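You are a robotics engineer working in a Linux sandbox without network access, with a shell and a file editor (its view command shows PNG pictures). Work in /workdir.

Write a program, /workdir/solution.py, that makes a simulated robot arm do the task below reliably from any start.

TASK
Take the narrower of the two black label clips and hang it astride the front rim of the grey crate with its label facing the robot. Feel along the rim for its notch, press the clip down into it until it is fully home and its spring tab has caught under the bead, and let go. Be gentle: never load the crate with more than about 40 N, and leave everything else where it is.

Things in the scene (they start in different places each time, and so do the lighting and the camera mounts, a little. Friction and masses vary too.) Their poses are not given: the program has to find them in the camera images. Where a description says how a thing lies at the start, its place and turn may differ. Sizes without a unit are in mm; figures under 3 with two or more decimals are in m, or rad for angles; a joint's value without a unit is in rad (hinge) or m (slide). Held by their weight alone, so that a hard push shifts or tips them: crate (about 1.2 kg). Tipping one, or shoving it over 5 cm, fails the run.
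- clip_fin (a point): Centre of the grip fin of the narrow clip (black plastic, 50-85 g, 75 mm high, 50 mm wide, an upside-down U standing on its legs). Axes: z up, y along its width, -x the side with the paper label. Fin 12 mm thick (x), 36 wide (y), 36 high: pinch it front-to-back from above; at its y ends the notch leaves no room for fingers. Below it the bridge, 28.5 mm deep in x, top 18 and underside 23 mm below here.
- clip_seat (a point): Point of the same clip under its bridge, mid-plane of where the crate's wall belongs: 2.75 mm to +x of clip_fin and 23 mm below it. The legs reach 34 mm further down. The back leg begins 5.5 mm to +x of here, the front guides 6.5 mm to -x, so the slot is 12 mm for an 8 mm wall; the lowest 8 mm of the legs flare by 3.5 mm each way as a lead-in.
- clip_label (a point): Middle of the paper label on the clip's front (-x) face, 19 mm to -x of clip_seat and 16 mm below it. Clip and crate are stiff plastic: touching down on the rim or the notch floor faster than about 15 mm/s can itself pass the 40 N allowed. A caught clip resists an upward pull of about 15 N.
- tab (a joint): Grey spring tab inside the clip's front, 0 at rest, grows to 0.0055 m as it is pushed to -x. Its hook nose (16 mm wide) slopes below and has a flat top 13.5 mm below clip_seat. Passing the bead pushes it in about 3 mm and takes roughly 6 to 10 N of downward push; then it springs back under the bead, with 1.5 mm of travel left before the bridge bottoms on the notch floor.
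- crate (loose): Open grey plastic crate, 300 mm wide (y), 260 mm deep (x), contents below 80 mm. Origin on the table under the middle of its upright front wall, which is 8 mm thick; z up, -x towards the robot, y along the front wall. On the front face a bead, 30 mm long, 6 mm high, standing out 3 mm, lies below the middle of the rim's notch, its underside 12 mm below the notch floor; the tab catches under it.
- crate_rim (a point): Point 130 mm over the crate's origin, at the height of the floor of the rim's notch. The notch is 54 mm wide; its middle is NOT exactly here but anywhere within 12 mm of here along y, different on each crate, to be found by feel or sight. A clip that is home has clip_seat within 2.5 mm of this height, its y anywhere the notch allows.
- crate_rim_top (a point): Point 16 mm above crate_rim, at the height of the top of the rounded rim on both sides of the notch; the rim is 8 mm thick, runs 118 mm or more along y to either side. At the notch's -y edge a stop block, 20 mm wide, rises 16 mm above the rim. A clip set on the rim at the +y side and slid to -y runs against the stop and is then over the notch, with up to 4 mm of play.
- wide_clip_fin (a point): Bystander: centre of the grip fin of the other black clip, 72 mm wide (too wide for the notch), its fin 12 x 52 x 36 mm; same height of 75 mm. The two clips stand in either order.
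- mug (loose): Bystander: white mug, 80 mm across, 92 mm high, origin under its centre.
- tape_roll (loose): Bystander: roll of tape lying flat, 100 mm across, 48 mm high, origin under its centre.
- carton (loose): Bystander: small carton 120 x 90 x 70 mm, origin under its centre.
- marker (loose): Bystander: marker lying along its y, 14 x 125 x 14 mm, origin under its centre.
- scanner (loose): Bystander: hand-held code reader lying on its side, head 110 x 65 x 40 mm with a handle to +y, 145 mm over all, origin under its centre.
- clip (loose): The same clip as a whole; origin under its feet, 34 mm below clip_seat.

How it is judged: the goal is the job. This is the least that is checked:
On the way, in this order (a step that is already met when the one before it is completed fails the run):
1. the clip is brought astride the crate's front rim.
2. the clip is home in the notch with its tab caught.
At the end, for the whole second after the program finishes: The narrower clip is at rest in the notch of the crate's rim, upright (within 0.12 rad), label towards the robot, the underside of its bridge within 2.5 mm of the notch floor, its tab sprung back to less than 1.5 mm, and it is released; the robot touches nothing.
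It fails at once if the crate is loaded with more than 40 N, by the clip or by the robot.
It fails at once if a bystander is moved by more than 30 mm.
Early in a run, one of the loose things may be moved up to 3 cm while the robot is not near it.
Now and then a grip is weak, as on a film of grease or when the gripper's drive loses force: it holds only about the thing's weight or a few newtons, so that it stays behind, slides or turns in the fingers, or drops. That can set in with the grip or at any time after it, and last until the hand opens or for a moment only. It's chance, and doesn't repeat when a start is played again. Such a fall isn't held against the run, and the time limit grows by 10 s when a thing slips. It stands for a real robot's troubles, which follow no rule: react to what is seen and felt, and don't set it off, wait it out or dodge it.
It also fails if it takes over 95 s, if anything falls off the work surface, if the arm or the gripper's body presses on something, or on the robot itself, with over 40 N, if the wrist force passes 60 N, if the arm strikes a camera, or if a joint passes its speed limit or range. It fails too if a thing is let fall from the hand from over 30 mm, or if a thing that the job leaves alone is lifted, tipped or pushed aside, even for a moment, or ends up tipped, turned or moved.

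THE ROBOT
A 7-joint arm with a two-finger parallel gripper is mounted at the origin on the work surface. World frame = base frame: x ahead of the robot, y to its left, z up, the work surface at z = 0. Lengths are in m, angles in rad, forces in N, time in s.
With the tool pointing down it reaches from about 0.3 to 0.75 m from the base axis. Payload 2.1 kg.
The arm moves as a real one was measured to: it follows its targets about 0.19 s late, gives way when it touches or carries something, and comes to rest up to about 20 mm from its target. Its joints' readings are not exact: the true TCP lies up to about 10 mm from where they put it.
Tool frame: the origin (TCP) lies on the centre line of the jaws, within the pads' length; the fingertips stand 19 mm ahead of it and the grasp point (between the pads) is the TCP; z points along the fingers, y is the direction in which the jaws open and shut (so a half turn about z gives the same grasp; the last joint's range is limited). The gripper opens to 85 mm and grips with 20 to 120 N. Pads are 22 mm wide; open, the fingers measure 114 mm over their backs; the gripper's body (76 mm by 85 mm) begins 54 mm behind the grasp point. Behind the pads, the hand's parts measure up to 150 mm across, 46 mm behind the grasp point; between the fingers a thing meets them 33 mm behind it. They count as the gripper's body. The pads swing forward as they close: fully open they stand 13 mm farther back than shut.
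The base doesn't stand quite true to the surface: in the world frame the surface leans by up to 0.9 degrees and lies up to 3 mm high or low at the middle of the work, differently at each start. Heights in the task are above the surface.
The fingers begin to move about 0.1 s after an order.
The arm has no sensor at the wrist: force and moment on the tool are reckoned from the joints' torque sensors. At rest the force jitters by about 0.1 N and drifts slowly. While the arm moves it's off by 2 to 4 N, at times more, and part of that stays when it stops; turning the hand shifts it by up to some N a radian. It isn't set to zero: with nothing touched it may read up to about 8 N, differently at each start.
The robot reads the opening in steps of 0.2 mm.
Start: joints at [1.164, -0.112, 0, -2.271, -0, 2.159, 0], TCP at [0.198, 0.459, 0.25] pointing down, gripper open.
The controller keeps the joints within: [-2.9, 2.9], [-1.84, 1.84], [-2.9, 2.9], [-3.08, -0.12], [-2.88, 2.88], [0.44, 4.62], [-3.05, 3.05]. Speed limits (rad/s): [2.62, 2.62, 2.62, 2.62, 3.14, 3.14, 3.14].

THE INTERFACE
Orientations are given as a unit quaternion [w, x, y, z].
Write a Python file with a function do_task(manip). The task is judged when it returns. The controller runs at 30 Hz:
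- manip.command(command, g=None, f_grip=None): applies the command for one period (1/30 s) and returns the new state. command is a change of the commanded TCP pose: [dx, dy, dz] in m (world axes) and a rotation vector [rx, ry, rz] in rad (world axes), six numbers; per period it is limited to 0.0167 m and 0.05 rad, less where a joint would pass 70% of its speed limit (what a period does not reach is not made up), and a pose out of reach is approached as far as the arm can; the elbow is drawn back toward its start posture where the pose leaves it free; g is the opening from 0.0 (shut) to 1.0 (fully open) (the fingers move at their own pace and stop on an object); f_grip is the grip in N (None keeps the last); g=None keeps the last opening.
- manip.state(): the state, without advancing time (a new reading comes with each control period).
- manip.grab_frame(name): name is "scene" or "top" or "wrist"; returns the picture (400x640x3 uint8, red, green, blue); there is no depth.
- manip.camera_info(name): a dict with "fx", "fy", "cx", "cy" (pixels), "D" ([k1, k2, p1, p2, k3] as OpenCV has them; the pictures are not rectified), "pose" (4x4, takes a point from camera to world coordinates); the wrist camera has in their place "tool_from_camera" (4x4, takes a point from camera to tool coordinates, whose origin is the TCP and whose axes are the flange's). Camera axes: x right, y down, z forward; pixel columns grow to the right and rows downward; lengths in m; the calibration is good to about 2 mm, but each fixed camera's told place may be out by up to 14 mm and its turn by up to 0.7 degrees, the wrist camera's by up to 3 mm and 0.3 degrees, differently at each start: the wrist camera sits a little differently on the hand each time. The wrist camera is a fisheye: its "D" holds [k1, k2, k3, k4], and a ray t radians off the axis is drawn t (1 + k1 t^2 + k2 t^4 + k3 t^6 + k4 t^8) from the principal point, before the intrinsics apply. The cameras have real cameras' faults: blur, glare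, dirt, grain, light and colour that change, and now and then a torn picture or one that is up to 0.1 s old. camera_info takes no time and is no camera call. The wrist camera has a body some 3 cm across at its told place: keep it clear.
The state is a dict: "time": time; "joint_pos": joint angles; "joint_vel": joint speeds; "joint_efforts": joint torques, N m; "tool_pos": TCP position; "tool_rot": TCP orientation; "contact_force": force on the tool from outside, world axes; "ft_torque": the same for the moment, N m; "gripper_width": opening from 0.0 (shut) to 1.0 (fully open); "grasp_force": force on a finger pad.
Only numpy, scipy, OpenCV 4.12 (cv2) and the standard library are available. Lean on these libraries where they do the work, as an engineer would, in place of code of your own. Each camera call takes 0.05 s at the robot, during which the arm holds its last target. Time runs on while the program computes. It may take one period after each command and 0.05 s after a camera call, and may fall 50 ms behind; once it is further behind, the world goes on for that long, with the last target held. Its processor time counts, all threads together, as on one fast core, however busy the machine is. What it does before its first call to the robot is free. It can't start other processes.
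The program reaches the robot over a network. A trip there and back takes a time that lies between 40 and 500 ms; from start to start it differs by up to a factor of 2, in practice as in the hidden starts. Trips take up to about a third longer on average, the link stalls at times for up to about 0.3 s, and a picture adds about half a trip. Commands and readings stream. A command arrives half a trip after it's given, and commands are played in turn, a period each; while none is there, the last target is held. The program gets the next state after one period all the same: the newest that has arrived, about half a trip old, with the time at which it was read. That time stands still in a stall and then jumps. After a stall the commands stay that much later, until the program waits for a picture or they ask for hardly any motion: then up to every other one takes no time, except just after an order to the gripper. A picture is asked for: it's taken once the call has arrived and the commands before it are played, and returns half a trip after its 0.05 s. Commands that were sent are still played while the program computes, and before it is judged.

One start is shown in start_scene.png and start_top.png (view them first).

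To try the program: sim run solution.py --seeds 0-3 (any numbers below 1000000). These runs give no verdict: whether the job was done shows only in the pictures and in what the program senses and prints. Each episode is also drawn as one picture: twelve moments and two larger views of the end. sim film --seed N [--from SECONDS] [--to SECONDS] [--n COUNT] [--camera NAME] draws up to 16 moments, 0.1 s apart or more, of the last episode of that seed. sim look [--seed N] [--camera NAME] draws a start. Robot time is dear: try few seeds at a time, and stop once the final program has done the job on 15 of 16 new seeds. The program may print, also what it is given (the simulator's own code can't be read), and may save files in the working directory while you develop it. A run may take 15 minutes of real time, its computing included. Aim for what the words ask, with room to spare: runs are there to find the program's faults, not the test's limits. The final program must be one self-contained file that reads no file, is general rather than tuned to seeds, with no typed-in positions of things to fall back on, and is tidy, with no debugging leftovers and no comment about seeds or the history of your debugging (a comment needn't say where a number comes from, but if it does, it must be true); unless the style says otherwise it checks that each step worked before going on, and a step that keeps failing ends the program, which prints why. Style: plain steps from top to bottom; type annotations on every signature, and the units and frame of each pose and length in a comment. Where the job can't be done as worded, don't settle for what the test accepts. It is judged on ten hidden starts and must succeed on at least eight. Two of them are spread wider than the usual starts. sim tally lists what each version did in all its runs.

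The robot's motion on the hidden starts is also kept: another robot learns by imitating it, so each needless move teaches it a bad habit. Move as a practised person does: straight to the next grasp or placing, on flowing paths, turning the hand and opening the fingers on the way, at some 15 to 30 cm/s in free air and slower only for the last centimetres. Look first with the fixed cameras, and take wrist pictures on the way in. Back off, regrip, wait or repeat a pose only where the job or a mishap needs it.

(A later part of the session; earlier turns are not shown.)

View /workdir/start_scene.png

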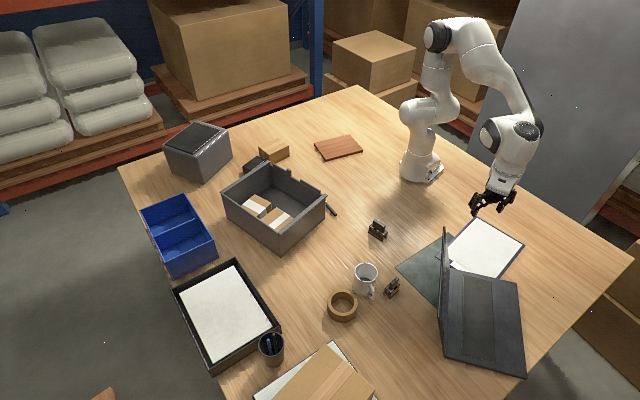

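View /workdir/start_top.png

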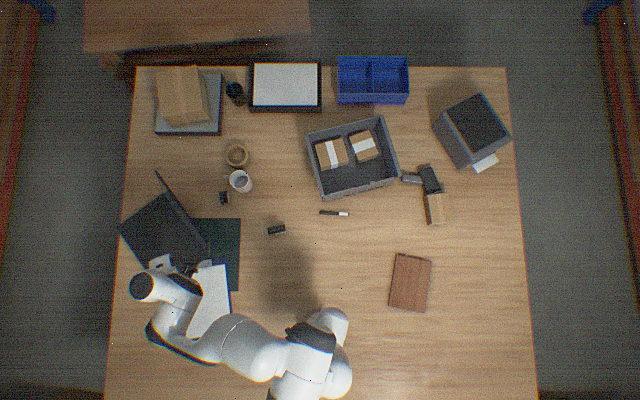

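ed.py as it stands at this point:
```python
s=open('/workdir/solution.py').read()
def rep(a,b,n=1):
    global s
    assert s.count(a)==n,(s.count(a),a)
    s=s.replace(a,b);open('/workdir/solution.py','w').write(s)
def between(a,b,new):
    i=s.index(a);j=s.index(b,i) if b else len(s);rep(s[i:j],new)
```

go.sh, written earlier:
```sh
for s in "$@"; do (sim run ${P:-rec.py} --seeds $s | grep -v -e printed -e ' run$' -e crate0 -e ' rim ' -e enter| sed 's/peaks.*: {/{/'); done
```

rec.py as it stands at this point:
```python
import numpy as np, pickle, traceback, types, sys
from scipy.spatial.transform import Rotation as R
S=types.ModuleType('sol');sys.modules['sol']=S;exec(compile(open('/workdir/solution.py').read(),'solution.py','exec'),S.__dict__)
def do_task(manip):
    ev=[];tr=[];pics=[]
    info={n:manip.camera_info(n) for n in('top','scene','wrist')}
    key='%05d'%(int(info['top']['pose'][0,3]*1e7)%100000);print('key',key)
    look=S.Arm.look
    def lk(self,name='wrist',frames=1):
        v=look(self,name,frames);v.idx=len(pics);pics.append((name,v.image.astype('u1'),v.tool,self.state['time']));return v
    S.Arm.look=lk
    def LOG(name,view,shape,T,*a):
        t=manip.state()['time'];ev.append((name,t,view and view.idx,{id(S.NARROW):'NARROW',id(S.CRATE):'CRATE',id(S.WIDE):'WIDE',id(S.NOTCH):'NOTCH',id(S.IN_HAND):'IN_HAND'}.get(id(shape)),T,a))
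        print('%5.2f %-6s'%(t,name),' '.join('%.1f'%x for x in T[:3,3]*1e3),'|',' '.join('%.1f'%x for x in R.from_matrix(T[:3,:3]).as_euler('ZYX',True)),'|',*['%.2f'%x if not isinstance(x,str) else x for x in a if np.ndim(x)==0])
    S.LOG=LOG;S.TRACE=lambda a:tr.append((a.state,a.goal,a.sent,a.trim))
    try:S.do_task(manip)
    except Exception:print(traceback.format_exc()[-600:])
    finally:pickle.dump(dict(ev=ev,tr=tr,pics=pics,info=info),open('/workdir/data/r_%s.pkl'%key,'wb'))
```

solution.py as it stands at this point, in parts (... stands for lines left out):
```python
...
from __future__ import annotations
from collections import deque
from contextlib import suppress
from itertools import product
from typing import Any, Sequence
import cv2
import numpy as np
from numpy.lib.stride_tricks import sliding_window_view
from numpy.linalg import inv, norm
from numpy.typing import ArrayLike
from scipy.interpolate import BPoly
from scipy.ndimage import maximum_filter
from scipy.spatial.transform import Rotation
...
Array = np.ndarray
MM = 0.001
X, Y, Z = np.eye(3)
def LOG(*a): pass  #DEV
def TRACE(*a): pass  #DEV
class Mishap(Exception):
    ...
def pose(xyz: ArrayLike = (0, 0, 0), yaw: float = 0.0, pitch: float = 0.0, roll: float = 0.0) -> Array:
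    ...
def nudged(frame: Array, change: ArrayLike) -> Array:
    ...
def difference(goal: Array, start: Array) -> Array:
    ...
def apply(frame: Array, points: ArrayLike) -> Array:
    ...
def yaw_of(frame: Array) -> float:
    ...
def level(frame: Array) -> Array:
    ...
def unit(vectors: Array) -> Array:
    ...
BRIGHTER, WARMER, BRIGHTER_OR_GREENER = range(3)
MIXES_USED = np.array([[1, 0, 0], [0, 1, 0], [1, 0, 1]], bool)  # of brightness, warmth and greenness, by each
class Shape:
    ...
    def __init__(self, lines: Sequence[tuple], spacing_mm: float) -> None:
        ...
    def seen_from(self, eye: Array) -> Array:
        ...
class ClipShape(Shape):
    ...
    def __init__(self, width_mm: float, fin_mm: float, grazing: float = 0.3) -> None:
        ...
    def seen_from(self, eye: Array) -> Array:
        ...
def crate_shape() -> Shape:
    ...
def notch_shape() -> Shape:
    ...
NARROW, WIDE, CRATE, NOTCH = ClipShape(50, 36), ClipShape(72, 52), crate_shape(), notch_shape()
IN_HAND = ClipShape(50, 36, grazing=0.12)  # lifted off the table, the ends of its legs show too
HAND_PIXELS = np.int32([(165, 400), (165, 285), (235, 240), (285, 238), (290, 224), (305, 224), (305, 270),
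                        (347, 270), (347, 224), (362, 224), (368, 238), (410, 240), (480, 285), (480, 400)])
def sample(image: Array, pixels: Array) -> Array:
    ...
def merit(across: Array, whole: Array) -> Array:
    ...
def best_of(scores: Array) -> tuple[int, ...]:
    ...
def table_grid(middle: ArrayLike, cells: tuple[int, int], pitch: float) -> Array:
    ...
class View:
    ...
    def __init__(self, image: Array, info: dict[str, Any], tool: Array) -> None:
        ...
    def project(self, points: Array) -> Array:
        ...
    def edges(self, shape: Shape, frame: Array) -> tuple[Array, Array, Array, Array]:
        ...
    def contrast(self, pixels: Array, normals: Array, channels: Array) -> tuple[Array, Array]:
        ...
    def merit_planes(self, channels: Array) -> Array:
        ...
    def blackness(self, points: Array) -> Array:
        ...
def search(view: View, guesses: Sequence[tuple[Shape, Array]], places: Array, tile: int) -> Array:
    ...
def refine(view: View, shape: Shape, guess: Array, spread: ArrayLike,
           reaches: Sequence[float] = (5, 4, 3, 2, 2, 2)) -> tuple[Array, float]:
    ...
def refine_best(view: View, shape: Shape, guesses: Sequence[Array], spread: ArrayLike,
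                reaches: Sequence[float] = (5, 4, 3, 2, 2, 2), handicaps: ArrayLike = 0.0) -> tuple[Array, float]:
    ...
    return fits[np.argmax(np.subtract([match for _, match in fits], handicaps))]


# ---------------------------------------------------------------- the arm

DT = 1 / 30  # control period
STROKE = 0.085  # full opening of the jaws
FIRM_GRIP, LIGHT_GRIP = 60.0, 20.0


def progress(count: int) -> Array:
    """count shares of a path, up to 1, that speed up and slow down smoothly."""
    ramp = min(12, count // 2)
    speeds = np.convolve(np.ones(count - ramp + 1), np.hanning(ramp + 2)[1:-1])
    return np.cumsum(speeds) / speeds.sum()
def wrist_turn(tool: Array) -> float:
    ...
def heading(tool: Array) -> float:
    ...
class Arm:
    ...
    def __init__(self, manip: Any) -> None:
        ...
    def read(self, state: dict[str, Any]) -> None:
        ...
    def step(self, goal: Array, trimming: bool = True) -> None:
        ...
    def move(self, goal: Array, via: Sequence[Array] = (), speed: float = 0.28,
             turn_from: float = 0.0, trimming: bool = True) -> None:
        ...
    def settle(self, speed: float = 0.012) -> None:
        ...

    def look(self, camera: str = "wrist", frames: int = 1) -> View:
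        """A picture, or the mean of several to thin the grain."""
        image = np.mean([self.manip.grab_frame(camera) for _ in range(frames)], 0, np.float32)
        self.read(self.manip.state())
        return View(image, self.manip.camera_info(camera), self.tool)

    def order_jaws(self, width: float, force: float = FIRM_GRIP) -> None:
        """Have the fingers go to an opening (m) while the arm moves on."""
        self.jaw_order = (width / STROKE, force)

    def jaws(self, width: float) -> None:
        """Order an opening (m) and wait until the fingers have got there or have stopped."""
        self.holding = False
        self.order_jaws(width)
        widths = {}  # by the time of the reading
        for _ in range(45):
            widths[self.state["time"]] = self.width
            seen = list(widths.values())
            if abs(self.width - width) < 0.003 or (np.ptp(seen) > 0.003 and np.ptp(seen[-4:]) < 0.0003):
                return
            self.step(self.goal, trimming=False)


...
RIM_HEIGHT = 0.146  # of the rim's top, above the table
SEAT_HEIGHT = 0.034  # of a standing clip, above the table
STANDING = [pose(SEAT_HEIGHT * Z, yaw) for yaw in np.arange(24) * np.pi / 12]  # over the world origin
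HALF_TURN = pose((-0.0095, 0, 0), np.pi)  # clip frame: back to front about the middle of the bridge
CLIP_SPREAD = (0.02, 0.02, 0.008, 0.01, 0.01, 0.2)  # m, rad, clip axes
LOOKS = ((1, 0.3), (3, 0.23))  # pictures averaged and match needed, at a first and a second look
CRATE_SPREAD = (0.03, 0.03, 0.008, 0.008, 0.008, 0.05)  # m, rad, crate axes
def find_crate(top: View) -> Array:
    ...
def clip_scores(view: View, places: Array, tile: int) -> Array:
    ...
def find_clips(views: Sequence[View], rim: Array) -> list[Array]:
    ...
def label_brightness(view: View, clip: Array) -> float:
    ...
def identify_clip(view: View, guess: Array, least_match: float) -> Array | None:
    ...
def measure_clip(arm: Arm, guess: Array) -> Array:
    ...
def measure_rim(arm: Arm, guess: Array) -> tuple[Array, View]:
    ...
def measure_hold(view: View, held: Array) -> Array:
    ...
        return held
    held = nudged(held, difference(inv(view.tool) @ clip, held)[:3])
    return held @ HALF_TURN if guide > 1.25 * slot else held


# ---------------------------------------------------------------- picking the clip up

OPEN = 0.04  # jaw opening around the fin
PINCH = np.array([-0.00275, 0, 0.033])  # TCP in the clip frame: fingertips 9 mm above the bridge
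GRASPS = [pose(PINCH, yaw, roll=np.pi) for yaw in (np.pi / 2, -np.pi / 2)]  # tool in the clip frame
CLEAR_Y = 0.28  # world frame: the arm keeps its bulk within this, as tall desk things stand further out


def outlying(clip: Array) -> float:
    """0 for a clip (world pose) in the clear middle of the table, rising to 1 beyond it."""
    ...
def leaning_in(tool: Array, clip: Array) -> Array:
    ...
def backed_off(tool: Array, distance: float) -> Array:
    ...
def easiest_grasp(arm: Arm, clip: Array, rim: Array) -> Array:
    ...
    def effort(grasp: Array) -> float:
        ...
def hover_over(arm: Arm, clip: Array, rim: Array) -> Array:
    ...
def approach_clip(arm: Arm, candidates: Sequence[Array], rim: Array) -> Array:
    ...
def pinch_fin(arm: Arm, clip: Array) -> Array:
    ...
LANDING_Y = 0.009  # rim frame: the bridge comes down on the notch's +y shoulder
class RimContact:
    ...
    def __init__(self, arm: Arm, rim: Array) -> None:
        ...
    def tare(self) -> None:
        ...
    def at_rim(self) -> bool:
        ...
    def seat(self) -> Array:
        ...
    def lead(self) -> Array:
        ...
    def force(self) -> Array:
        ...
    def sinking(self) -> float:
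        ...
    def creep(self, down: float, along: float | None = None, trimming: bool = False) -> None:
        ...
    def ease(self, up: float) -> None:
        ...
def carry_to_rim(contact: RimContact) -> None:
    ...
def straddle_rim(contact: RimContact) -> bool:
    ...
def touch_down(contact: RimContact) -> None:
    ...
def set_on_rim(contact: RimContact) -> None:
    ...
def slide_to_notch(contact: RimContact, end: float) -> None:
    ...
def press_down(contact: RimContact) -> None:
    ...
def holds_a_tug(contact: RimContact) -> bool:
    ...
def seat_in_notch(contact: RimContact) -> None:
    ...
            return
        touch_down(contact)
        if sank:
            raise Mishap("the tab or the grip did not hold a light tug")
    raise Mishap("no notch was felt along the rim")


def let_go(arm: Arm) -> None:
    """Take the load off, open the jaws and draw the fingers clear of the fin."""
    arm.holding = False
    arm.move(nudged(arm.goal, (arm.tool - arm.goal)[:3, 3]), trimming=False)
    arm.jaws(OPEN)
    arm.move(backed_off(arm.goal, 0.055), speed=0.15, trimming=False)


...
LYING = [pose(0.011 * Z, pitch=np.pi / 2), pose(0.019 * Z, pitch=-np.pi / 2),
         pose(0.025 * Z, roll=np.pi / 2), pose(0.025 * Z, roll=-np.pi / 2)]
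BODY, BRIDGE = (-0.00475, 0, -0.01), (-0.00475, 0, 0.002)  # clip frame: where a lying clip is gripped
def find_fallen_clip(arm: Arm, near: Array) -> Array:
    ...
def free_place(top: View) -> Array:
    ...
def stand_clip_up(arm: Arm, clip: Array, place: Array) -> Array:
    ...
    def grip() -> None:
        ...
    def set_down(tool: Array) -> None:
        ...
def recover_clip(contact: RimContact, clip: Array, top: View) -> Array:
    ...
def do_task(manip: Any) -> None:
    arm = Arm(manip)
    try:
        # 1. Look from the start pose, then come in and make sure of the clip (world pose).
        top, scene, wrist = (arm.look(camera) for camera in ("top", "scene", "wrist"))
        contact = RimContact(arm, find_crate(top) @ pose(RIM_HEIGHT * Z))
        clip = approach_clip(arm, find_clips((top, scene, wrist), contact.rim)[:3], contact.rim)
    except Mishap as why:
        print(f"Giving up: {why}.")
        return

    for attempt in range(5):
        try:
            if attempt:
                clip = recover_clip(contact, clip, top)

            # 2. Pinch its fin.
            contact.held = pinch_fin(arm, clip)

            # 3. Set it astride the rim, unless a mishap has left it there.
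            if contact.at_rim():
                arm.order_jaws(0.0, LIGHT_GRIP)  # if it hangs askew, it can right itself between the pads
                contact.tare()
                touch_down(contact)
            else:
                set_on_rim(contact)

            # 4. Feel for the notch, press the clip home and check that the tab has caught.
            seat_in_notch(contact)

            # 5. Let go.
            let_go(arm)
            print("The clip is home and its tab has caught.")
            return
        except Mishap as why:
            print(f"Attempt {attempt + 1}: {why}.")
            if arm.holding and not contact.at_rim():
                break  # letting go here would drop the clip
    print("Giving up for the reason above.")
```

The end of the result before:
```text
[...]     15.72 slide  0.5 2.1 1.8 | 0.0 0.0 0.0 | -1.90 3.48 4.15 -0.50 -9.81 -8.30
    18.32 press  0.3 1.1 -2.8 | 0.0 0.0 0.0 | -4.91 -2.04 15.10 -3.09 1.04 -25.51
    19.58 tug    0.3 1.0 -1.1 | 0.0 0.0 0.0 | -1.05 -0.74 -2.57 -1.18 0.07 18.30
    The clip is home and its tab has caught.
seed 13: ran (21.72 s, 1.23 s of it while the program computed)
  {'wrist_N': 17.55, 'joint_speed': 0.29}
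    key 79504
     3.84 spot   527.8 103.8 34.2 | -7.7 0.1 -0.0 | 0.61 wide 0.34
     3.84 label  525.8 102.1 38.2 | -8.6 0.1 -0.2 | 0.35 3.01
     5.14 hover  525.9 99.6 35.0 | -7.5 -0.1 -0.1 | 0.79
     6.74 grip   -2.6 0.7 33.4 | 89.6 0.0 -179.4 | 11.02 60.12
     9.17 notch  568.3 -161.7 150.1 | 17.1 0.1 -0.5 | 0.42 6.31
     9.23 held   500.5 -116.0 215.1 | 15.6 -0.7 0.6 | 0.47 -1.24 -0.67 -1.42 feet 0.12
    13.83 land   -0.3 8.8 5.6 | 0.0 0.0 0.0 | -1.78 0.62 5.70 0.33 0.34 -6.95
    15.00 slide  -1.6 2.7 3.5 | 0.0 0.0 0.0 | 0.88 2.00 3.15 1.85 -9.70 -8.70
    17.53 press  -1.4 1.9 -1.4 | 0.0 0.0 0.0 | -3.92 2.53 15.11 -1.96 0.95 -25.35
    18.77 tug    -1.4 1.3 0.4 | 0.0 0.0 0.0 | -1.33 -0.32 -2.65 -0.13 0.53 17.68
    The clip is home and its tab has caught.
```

```bash
cd /workdir && ls -t pics | head -6; sim film --seed 13 --from 12.5 --to 21.7 --n 12 --camera wrist
```

```text
film_62_13.png
film_62_12.png
film_60_10.png
film_60_9.png
film_58_14.png
film_58_13.png
picture: /workdir/pics/part_2_13.png
```

View /workdir/pics/film_62_13.png

View /workdir/pics/part_2_13.png

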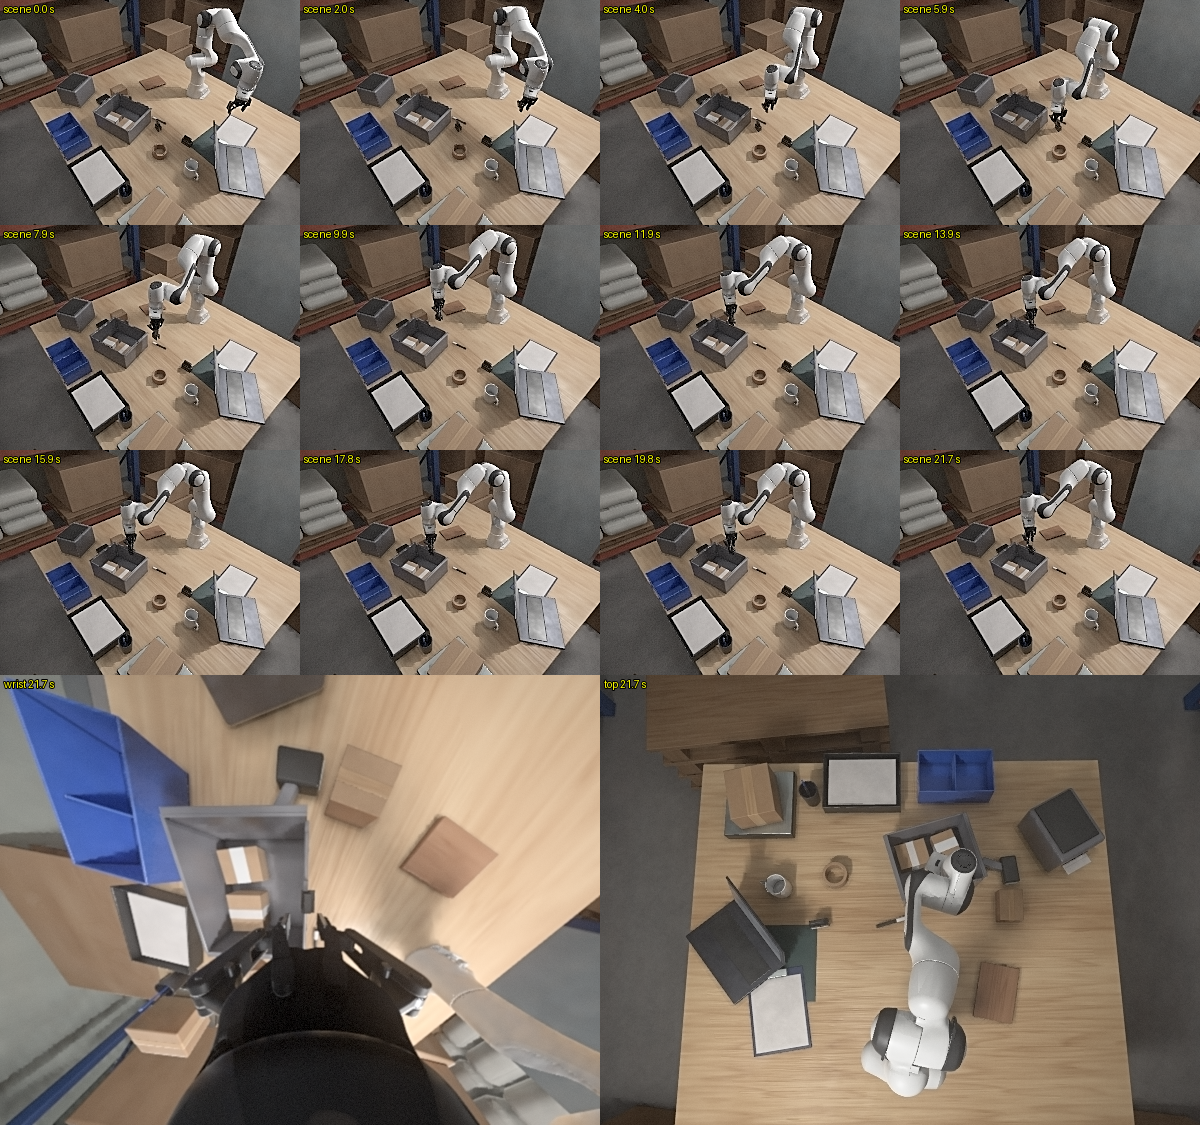

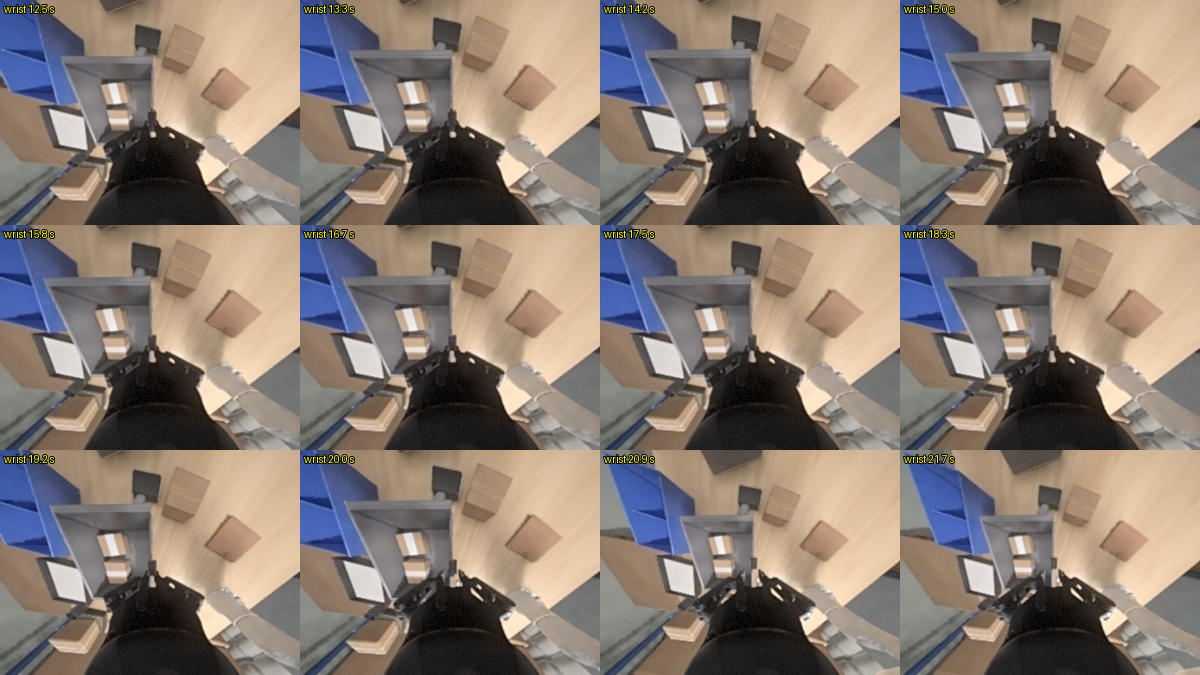

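```bash
cd /workdir && python3 - <<'E'
s=open('rec.py').read()
open('shoulder.py','w').write(s.replace("    try:S.do_task","""    f=S.seat_in_notch;n=[]
    def g(c):
        n.append(1)
        if len(n)==1:raise S.Mishap('injected on shoulder')
        f(c)
        if len(n)==2:S.touch_down(c);raise S.Mishap('injected at home')
    S.seat_in_notch=g
    try:S.do_task"""))
E
P=shoulder.py bash go.sh 13-14
```

```text
seed 13: ran (43.87 s, 1.57 s of it while the program computed)
  {'wrist_N': 18.65, 'joint_speed': 0.29}
    key 79504
     3.92 spot   527.7 103.7 34.2 | -7.9 0.1 -0.0 | 0.61 wide 0.39
     3.92 label  526.0 102.3 37.7 | -8.8 0.2 -0.1 | 0.35 3.00
     5.27 hover  525.9 99.6 34.6 | -7.6 -0.2 -0.1 | 0.79
     6.97 grip   -2.5 0.7 33.4 | 89.5 -0.0 -179.4 | 11.02 60.05
    Attempt 1: the clip slipped out of the fingers.
    11.40 hover  532.8 99.8 33.0 | -6.1 -0.1 -0.1 | 0.79
    13.03 grip   -5.1 0.1 32.9 | 89.3 0.0 -180.0 | 11.19 60.01
    15.21 notch  568.4 -161.7 150.0 | 17.1 0.1 -0.5 | 0.43 5.40
    15.27 held   500.6 -118.6 214.7 | 14.3 -0.7 0.2 | 0.43 -0.86 -1.09 -1.45 feet 0.12
    20.80 land   -2.7 9.9 -4.9 | 0.0 0.0 0.0 | -1.51 -1.19 2.53 2.66 -0.70 -7.65
    Attempt 2: injected on shoulder.
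    23.68 hover  562.3 -156.5 148.3 | 17.4 -0.1 0.0 | 0.59
    25.61 grip   -2.1 -0.4 33.5 | 90.1 -0.1 -179.2 | 10.68 62.53
    26.51 land   -4.2 6.8 -2.0 | 0.0 0.0 0.0 | 0.03 0.02 2.73 -0.62 0.38 -11.07
    27.88 slide  -4.7 1.0 -4.3 | 0.0 0.0 0.0 | 2.42 2.84 4.18 0.49 -11.66 -10.05
    30.07 press  -4.6 -2.1 -9.6 | 0.0 0.0 0.0 | -3.27 1.85 14.82 -1.21 3.06 -28.17
    31.18 tug    -4.4 -2.4 -8.5 | 0.0 0.0 0.0 | -0.59 -0.25 -2.71 -0.17 0.27 16.42
    33.41 land   -4.6 -2.4 -8.7 | 0.0 0.0 0.0 | 1.14 -0.92 2.63 -0.02 0.26 -10.21
    Attempt 3: injected at home.
    35.66 hover  565.4 -167.1 143.1 | 18.0 -0.1 0.0 | 0.59
    37.29 grip   -2.3 -1.1 33.7 | 89.8 -0.1 -179.1 | 10.68 62.75
    37.89 land   -4.7 -4.3 -7.0 | 0.0 0.0 0.0 | -0.85 0.38 2.70 -0.41 1.03 -7.81
    37.89 slide  -4.7 -4.3 -7.0 | 0.0 0.0 0.0 | -0.85 0.38 2.70 -0.41 1.03 -7.81
    39.66 press  -4.7 -4.2 -7.8 | 0.0 0.0 0.0 | -3.99 2.96 14.57 -3.33 1.04 -26.68
    40.76 tug    -4.6 -4.3 -7.0 | 0.0 0.0 0.0 | -0.18 0.15 -2.50 0.08 -0.02 16.64
    The clip is home and its tab has caught.
seed 14: ran (41.66 s, 1.43 s of it while the program computed)
  {'wrist_N': 18.81, 'joint_speed': 0.53}
    key 92490
     3.89 spot   511.9 263.4 34.3 | -122.3 -0.1 0.1 | 0.59 wide 0.35
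     3.89 label  516.7 268.3 34.3 | 58.2 -0.4 -0.4 | 0.42 0.97
     5.83 hover  512.6 260.9 34.7 | -124.1 0.1 0.1 | 0.60
     7.48 grip   -2.1 -0.1 35.7 | -90.2 -0.3 -179.2 | 10.85 59.46
    12.04 notch  498.4 -34.5 148.3 | 13.4 -0.7 -0.3 | 0.44 4.40
    12.11 held   452.2 -63.7 218.6 | 13.2 -0.2 -0.1 | 0.54 -0.93 0.49 -1.58 feet 0.12
    19.44 land   0.9 10.2 -0.9 | 0.0 0.0 0.0 | -0.45 -0.66 3.03 -0.88 -1.16 -5.21
    Attempt 1: injected on shoulder.
    21.96 hover  497.1 -28.2 140.7 | 13.4 -0.2 0.0 | 0.44
    23.57 grip   -2.8 0.5 35.2 | -90.0 0.3 179.2 | 11.02 60.33
    24.46 land   0.1 6.3 -8.6 | 0.0 0.0 0.0 | -0.49 0.06 3.33 -0.28 -0.37 -12.07
    25.43 slide  -0.2 1.1 -10.9 | 0.0 0.0 0.0 | -0.25 2.54 2.02 0.23 -8.18 -12.06
    27.33 press  -0.2 -0.8 -14.3 | 0.0 0.0 0.0 | -4.88 2.26 15.09 -4.00 1.98 -25.64
    28.17 tug    -0.1 -0.8 -13.3 | 0.0 0.0 0.0 | -1.24 0.23 -2.62 -0.12 -0.02 12.55
    30.20 land   -0.3 -0.8 -13.5 | 0.0 0.0 0.0 | -0.41 0.41 2.67 0.05 -0.05 -11.67
    Attempt 2: injected at home.
    32.43 hover  496.5 -32.8 139.7 | 13.1 -0.1 0.1 | 0.45
    34.06 grip   -2.9 0.3 36.1 | -89.3 0.6 179.5 | 10.68 63.85
    34.70 land   -1.9 2.1 -8.8 | 0.0 0.0 0.0 | -0.93 -0.22 2.75 0.16 -0.32 -10.60
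    36.03 slide  -1.9 -1.0 -9.1 | 0.0 0.0 0.0 | 0.46 4.51 5.15 0.23 -14.05 -12.86
    37.90 press  -1.7 -2.0 -9.6 | 0.0 0.0 0.0 | -3.44 1.85 15.05 -1.12 0.97 -27.42
    38.73 tug    -1.5 -2.0 -8.6 | 0.0 0.0 0.0 | 0.45 -0.95 -2.57 -0.06 0.02 12.47
    The clip is home and its tab has caught.
```

```bash
cd /workdir && export OPENBLAS_NUM_THREADS=1; cat rv.py; python3 rv.py 79504 92490; python3 - <<'E'
import pickle,numpy as np
np.set_printoptions(suppress=True,precision=2,linewidth=150)
d=pickle.load(open('data/r_92490.pkl','rb'))
a=np.array([(s[0]['time'],s[0]['grasp_force'],*np.array(s[0]['tool_pos'])*1e3,s[1][2,3]*1e3,*s[0]['contact_force'],*s[0]['ft_torque']) for s in d['tr']])
print(a[(a[:,0]>23)&(a[:,0]<29)][::4])
E
```

View /workdir/v.png

```text
from dev import *
import solution as S,sys
def run(k):
    d=pickle.load(open('data/r_%s.pkl'%k,'rb'));d['V']=[S.View(im,d['info'][n],T) for n,im,T,t in d['pics']];return d
def trace(d,name='v2.png',n=-1):
    e=[e for e in d['ev'] if e[0]=='rim'][n];rim=e[4];held,zero=e[5];tr=[x for x in d['tr'] if e[1]+16>x[0]['time']>e[1]-1];I=np.linalg.inv(rim)
    p=np.array([(I@tool(x[0])@held)[:3,3] for x in tr])*1e3;c=np.array([(I@x[2]@held)[:3,3] for x in tr])*1e3
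    plot([(a,np.clip(np.c_[p[:,i],c[:,i]],[-10,-40,-40][i],45)) for i,a in enumerate('xyz')]+[('F',[(x[0]['contact_force']-zero)@rim[:3,:3] for x in tr]),('rot',[R.from_matrix((I@tool(x[0])@held)[:3,:3]).as_rotvec(True) for x in tr]),('grip',[(x[0]['gripper_width']*85,x[0]['grasp_force']) for x in tr])],[x[0]['time'] for x in tr],name,H=230)
if __name__=='__main__':
    ims=[]
    for k in sys.argv[1:]:
        d=run(k)
        for n,t,i,s,T,a in d['ev']:
            if i is not None and n not in('cand','crate0','crate'):
                im=show(d['V'][i],[(getattr(S,s),T)],*((240,1.5) if s=='CRATE' else (120,3)));cv2.putText(im,'%s %s %.1f'%(k,n,t),(3,14),0,.5,(255,255,0));ims.append(im)
    grid(ims,5);trace(run(sys.argv[1]))
[[ 23.03   0.   490.8  -27.72 176.02 173.67   1.32   1.38   0.74   0.    -0.19   0.06]
 [ 23.17   0.   491.74 -27.92 175.24 173.67   1.17   1.64   1.46   0.    -0.19   0.09]
 [ 23.3    0.   493.05 -28.18 175.64 173.67   0.77   1.67   0.64  -0.04  -0.16   0.12]
 [ 23.43   0.   493.47 -28.3  175.77 173.67   0.68   1.65   0.26  -0.06  -0.12   0.11]
 [ 23.57  60.33 494.28 -28.36 175.85 173.67   1.43   2.01   1.34   0.02  -0.09   0.12]
 [ 23.7   60.35 494.75 -28.37 175.96 172.07   1.     2.06   1.04   0.05   0.04   0.13]
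 [ 23.83  60.37 494.75 -28.37 175.96 170.47   0.89   1.9    1.42   0.05   0.02   0.12]
 [ 23.97  60.46 494.73 -28.36 175.95 168.87   1.14   1.79   1.91   0.05  -0.02   0.11]
 [ 24.1   60.49 494.71 -28.38 175.89 167.27   1.19   1.92   2.63   0.02  -0.     0.12]
 [ 24.23  60.51 494.68 -28.36 175.65 165.67   1.14   1.88   3.11  -0.03   0.08   0.12]
 [ 24.37  60.57 494.61 -28.35 175.2  164.07   0.44   1.76   3.47  -0.04   0.06   0.14]
 [ 24.49  60.75 494.56 -28.38 174.87 162.74   0.26   1.68   4.81   0.02   0.22   0.12]
 [ 24.63  61.01 494.56 -28.44 174.72 162.37   0.18   1.72   5.58   0.11   0.32   0.1 ]
 [ 24.76  61.   494.54 -28.67 174.68 162.18   0.46   2.74   4.96   0.39   0.27   0.11]
 [ 24.9   61.02 494.64 -29.47 174.43 161.84   0.35   3.92   5.38   0.56   0.22   0.17]
 [ 25.03  61.03 494.79 -30.5  174.13 161.56   0.33   4.63   5.29   0.59   0.22   0.21]
 [ 25.17  61.   494.93 -31.4  173.9  161.28   0.38   4.95   5.2    0.6    0.23   0.24]
 [ 25.3   60.96 495.06 -32.31 173.59 160.98   0.09   4.87   5.06   0.62   0.19   0.24]
 [ 25.43  60.71 495.32 -33.71 172.59 160.52   0.16   4.25   2.59   0.39   0.07   0.25]
 [ 25.57  60.54 495.7  -35.39 170.49 161.51   0.38   4.14   1.78   0.37  -0.11   0.27]
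 [ 25.7   60.92 495.79 -35.83 169.8  164.01  -0.72   4.87   4.23   0.53   0.18   0.28]
 [ 25.83  60.9  495.78 -35.73 169.79 165.55  -0.96   3.9    4.3    0.19   0.22   0.29]
 [ 25.97  60.91 495.81 -35.64 169.81 164.09  -0.95   2.67   4.15  -0.17   0.26   0.29]
 [ 26.1   60.92 495.81 -35.62 169.8  162.09  -0.96   2.63   4.18  -0.19   0.26   0.28]
 [ 26.23  60.92 495.81 -35.62 169.8  160.09  -0.87   2.63   4.08  -0.2    0.26   0.28]
 [ 26.37  60.93 495.78 -35.61 169.78 158.09  -0.86   2.47   4.34  -0.19   0.26   0.28]
 [ 26.5   60.95 495.77 -35.62 169.76 156.09  -0.66   2.56   4.87  -0.2    0.21   0.27]
 [ 26.62  61.26 495.78 -35.62 169.73 154.09  -1.07   2.54   6.54  -0.17   0.4    0.27]
 [ 26.77  61.51 495.76 -35.58 169.63 152.09  -1.79   2.52   8.28  -0.17   0.6    0.27]
 [ 26.9   61.75 495.77 -35.59 169.55 150.09  -2.68   2.55  10.11  -0.17   0.77   0.28]
 [ 27.03  61.95 495.76 -35.55 169.46 148.09  -3.24   2.65  11.35  -0.14   0.96   0.28]
 [ 27.17  62.3  495.75 -35.53 169.37 146.09  -3.99   2.55  13.68  -0.14   1.17   0.26]
 [ 27.3   62.65 495.74 -35.51 169.25 144.09  -4.3    2.85  16.13  -0.11   1.42   0.25]
 [ 27.43  62.81 495.65 -35.51 169.17 145.24  -3.91   3.27  17.18  -0.07   1.45   0.26]
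 [ 27.57  62.71 495.5  -35.49 169.15 157.06  -3.29   3.06  16.31  -0.09   1.23   0.27]
 [ 27.7   61.97 495.56 -35.49 169.37 171.9   -2.11   2.57  10.05  -0.2    0.87   0.26]
 [ 27.83  60.86 495.69 -35.49 169.79 178.13  -2.27   1.82   2.99  -0.37   0.78   0.28]
 [ 27.97  60.11 495.64 -35.53 170.06 179.73  -0.69   1.72  -0.81  -0.32   0.28   0.24]
 [ 28.1   60.01 495.63 -35.51 170.09 181.73  -0.26   1.72  -1.51  -0.33   0.17   0.23]
 [ 28.23  59.85 495.62 -35.53 170.25 181.93   0.26   1.75  -2.61  -0.31   0.03   0.23]
 [ 28.36  59.8  495.6  -35.52 170.39 180.33   0.02   1.96  -2.4   -0.27   0.02   0.23]
 [ 28.5   59.8  495.59 -35.51 170.41 178.73   0.26   1.95  -2.63  -0.25   0.     0.22]
 [ 28.63  59.8  495.58 -35.52 170.4  177.13   0.2    1.93  -2.54  -0.26  -0.     0.22]
 [ 28.76  59.8  495.6  -35.53 170.42 175.53   0.19   1.87  -2.69  -0.25   0.     0.22]
 [ 28.9   59.8  495.59 -35.55 170.41 173.93   0.25   1.99  -2.38  -0.25   0.     0.23]]
```

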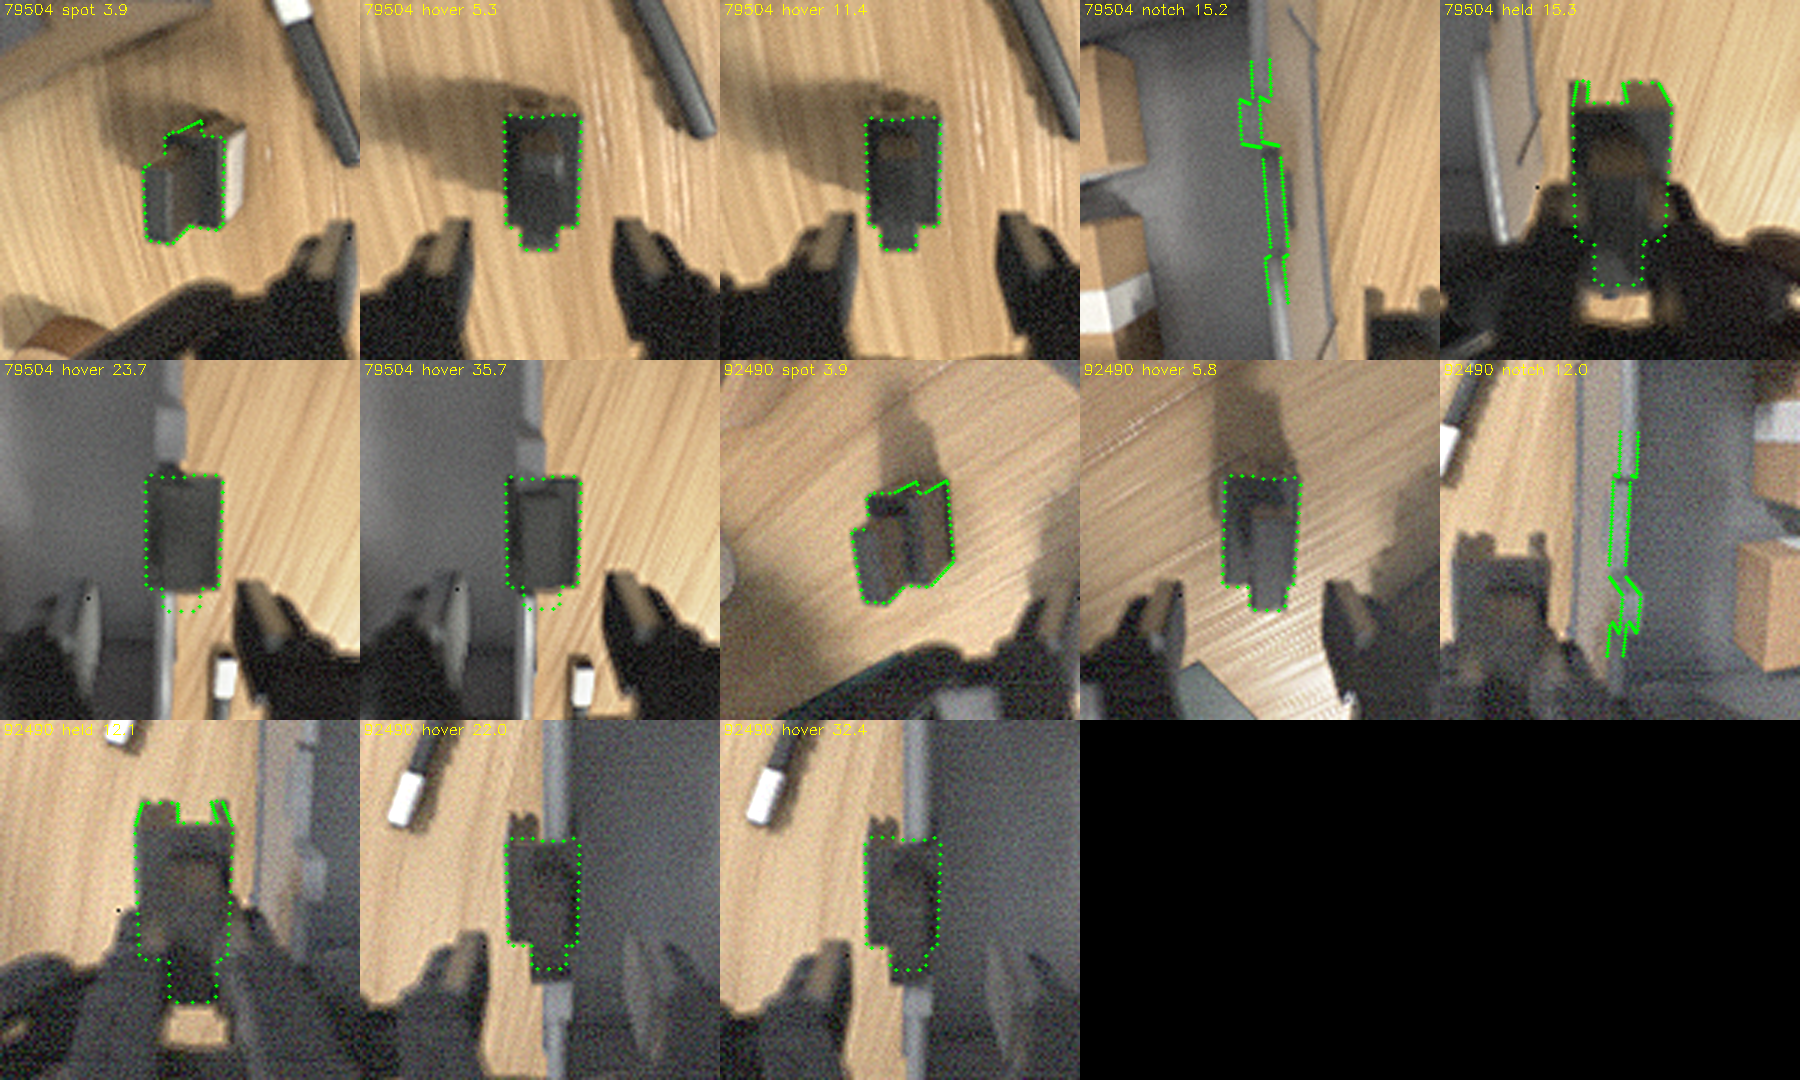

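```bash
cd /workdir && export OPENBLAS_NUM_THREADS=1 && python3 - <<'E'
from ed import *
rep("FIRM_GRIP, LIGHT_GRIP = 60.0, 20.0\n","GRIP_FORCE = 60.0\n")
rep("width: float, force: float = FIRM_GRIP)","width: float)")
rep("(width / STROKE, force)","(width / STROKE, GRIP_FORCE)")
rep("""                arm.order_jaws(0.0, LIGHT_GRIP)  # if it hangs askew, it can right itself between the pads
                contact.tare()
                touch_down(contact)
""","""                level_in_notch(contact)
""")
rep('''def let_go(arm''','''def level_in_notch(contact: RimContact) -> None:
    """Right a regripped clip that may hang askew: over the notch, bear on its bridge with loose fingertips."""
    contact.tare()
    touch_down(contact)
    slide_to_notch(contact, -0.002)
    contact.arm.jaws(LOOSE)
    touch_down(contact)
    press_down(contact)
    contact.ease(-0.007)
    contact.arm.jaws(0.0)
    contact.arm.holding = True


def let_go(arm''')
rep("OPEN = 0.04  # jaw opening around the fin\n","OPEN, LOOSE = 0.04, 0.016  # jaw openings: clear of the fin, and just free of it\n")
s=open('rec.py').read()
open('shoulder.py','w').write(s.replace("    try:S.do_task","""    f=S.seat_in_notch;n=[]
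    def g(c):
        n.append(c)
        if len(n)==1:raise S.Mishap('injected on shoulder')
        f(c)
    S.seat_in_notch=g
    lg=S.let_go
    def lg2(arm):
        c=arm.tool@n[0].held;lg(arm);arm.settle();LOG('up',arm.look(),S.NARROW,c)
        arm.move(S.nudged(arm.goal,n[0].rim[:3,:3]@[-.1,0,.015]));arm.settle();LOG('front',arm.look(),S.NARROW,c)
    S.let_go=lg2
    try:S.do_task"""))
E
cp data/r_79504.pkl data/r_tiltA.pkl; cp data/r_92490.pkl data/r_tiltB.pkl
P=shoulder.py bash go.sh 13-14; python3 rv.py 79504 92490
```

View /workdir/v.png

```text
seed 13: ran (38.21 s, 1.57 s of it while the program computed)
  {'wrist_N': 20.81, 'joint_speed': 0.29}
    key 79504
     4.02 spot   527.8 103.7 34.3 | -7.6 0.1 -0.0 | 0.60 wide 0.35
     4.02 label  525.5 101.7 39.0 | -8.5 0.1 -0.2 | 0.36 3.03
     5.38 hover  525.9 99.5 35.0 | -7.3 -0.1 -0.1 | 0.78
     7.05 grip   -2.5 0.7 33.4 | 89.6 0.0 -179.4 | 11.02 60.23
     9.47 notch  568.4 -162.2 150.2 | 17.1 0.2 -0.5 | 0.42 5.80
     9.53 held   500.4 -115.9 215.0 | 15.6 -0.7 0.6 | 0.46 -1.13 -0.72 -1.36 feet 0.12
    14.93 land   -2.4 10.1 -3.5 | 0.0 0.0 0.0 | -0.82 -0.05 2.55 2.41 -0.78 -7.43
    Attempt 1: injected on shoulder.
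    16.93 up     563.2 -153.2 146.7 | 17.0 -0.0 0.5 |
    18.43 front  563.2 -153.2 146.7 | 17.0 -0.0 0.5 |
    20.15 hover  563.5 -156.0 148.2 | 16.5 0.0 0.1 | 0.58
    21.88 grip   0.4 -3.1 33.5 | 89.9 -0.2 -179.3 | 10.68 61.44
    22.55 land   -0.2 7.3 -2.2 | 0.0 0.0 0.0 | -0.58 -0.05 2.57 -3.03 3.13 -8.47
    23.92 slide  -0.8 -0.1 -5.2 | 0.0 0.0 0.0 | 0.39 1.61 2.73 -2.13 -9.32 -11.97
    27.75 land   0.0 -2.6 -26.3 | 0.0 0.0 0.0 | -0.97 0.57 2.71 -1.14 2.57 -12.80
    28.82 press  -0.0 -2.6 -26.7 | 0.0 0.0 0.0 | -4.98 2.86 15.27 -5.19 3.14 -28.41
    30.25 slide  -0.7 -4.1 -26.1 | 0.0 0.0 0.0 | -1.47 2.14 3.53 -1.18 -8.25 -9.08
    32.48 press  -0.9 -4.1 -26.4 | 0.0 0.0 0.0 | -3.20 2.95 14.96 -0.76 2.55 -33.68
    33.38 tug    -0.8 -4.2 -25.9 | 0.0 0.0 0.0 | -1.39 -0.38 -2.78 -0.11 0.06 13.44
    35.38 up     568.9 -166.4 124.4 | 15.5 0.2 -0.5 |
    36.88 front  568.9 -166.4 124.4 | 15.5 0.2 -0.5 |
    The clip is home and its tab has caught.
seed 14: ran (43.12 s, 1.6 s of it while the program computed)
  {'wrist_N': 20.44, 'joint_speed': 0.53}
    key 92490
     4.08 spot   511.9 263.5 34.3 | -122.0 -0.1 0.1 | 0.59 wide 0.33
     4.08 label  515.5 270.3 31.8 | 57.5 -0.1 -0.3 | 0.42 0.98
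     6.08 hover  512.2 261.0 33.8 | -124.5 0.1 0.1 | 0.61
     7.67 grip   -2.5 0.0 35.9 | -90.2 -0.3 -179.2 | 10.85 59.69
    12.26 notch  498.1 -34.7 148.8 | 13.4 -0.7 -0.4 | 0.43 4.56
    12.33 held   451.8 -64.1 218.4 | 13.2 -0.2 -0.1 | 0.52 -0.93 0.60 -1.38 feet 0.12
    19.83 land   1.2 10.2 -2.5 | 0.0 0.0 0.0 | -1.08 -0.49 2.84 -1.12 -1.20 -5.02
    Attempt 1: injected on shoulder.
    21.84 up     496.9 -24.5 146.3 | 13.4 -0.1 -0.0 |
    23.35 front  496.9 -24.5 146.3 | 13.4 -0.1 -0.0 |
    25.22 hover  497.3 -27.1 141.3 | 13.1 -0.2 0.1 | 0.45
    26.82 grip   0.8 -0.6 34.1 | -90.0 0.2 179.4 | 11.02 59.97
    27.45 land   4.2 7.6 -7.7 | 0.0 0.0 0.0 | -0.86 0.44 2.63 -3.51 0.61 -8.60
    28.75 slide  3.9 1.5 -9.8 | 0.0 0.0 0.0 | -0.04 2.83 2.43 -3.05 -10.86 -11.74
    30.58 land   4.4 1.5 -20.3 | 0.0 0.0 0.0 | -1.33 1.25 2.57 -0.55 0.07 -10.89
    32.62 press  4.9 2.4 -25.5 | 0.0 0.0 0.0 | -4.97 2.24 15.62 -3.79 -0.83 -25.51
    35.32 slide  3.9 -2.4 -24.9 | 0.0 0.0 0.0 | 0.79 4.50 2.46 0.54 -18.27 -9.20
    37.14 press  4.1 -3.6 -25.2 | 0.0 0.0 0.0 | -5.89 1.21 15.88 -5.42 1.21 -27.25
    37.95 tug    4.3 -3.6 -24.7 | 0.0 0.0 0.0 | -1.09 0.12 -2.80 -0.05 -0.04 12.51
    39.95 up     503.1 -37.2 124.1 | 11.7 -0.2 -0.1 |
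    41.78 front  503.1 -37.2 124.1 | 11.7 -0.2 -0.1 |
    The clip is home and its tab has caught.
```

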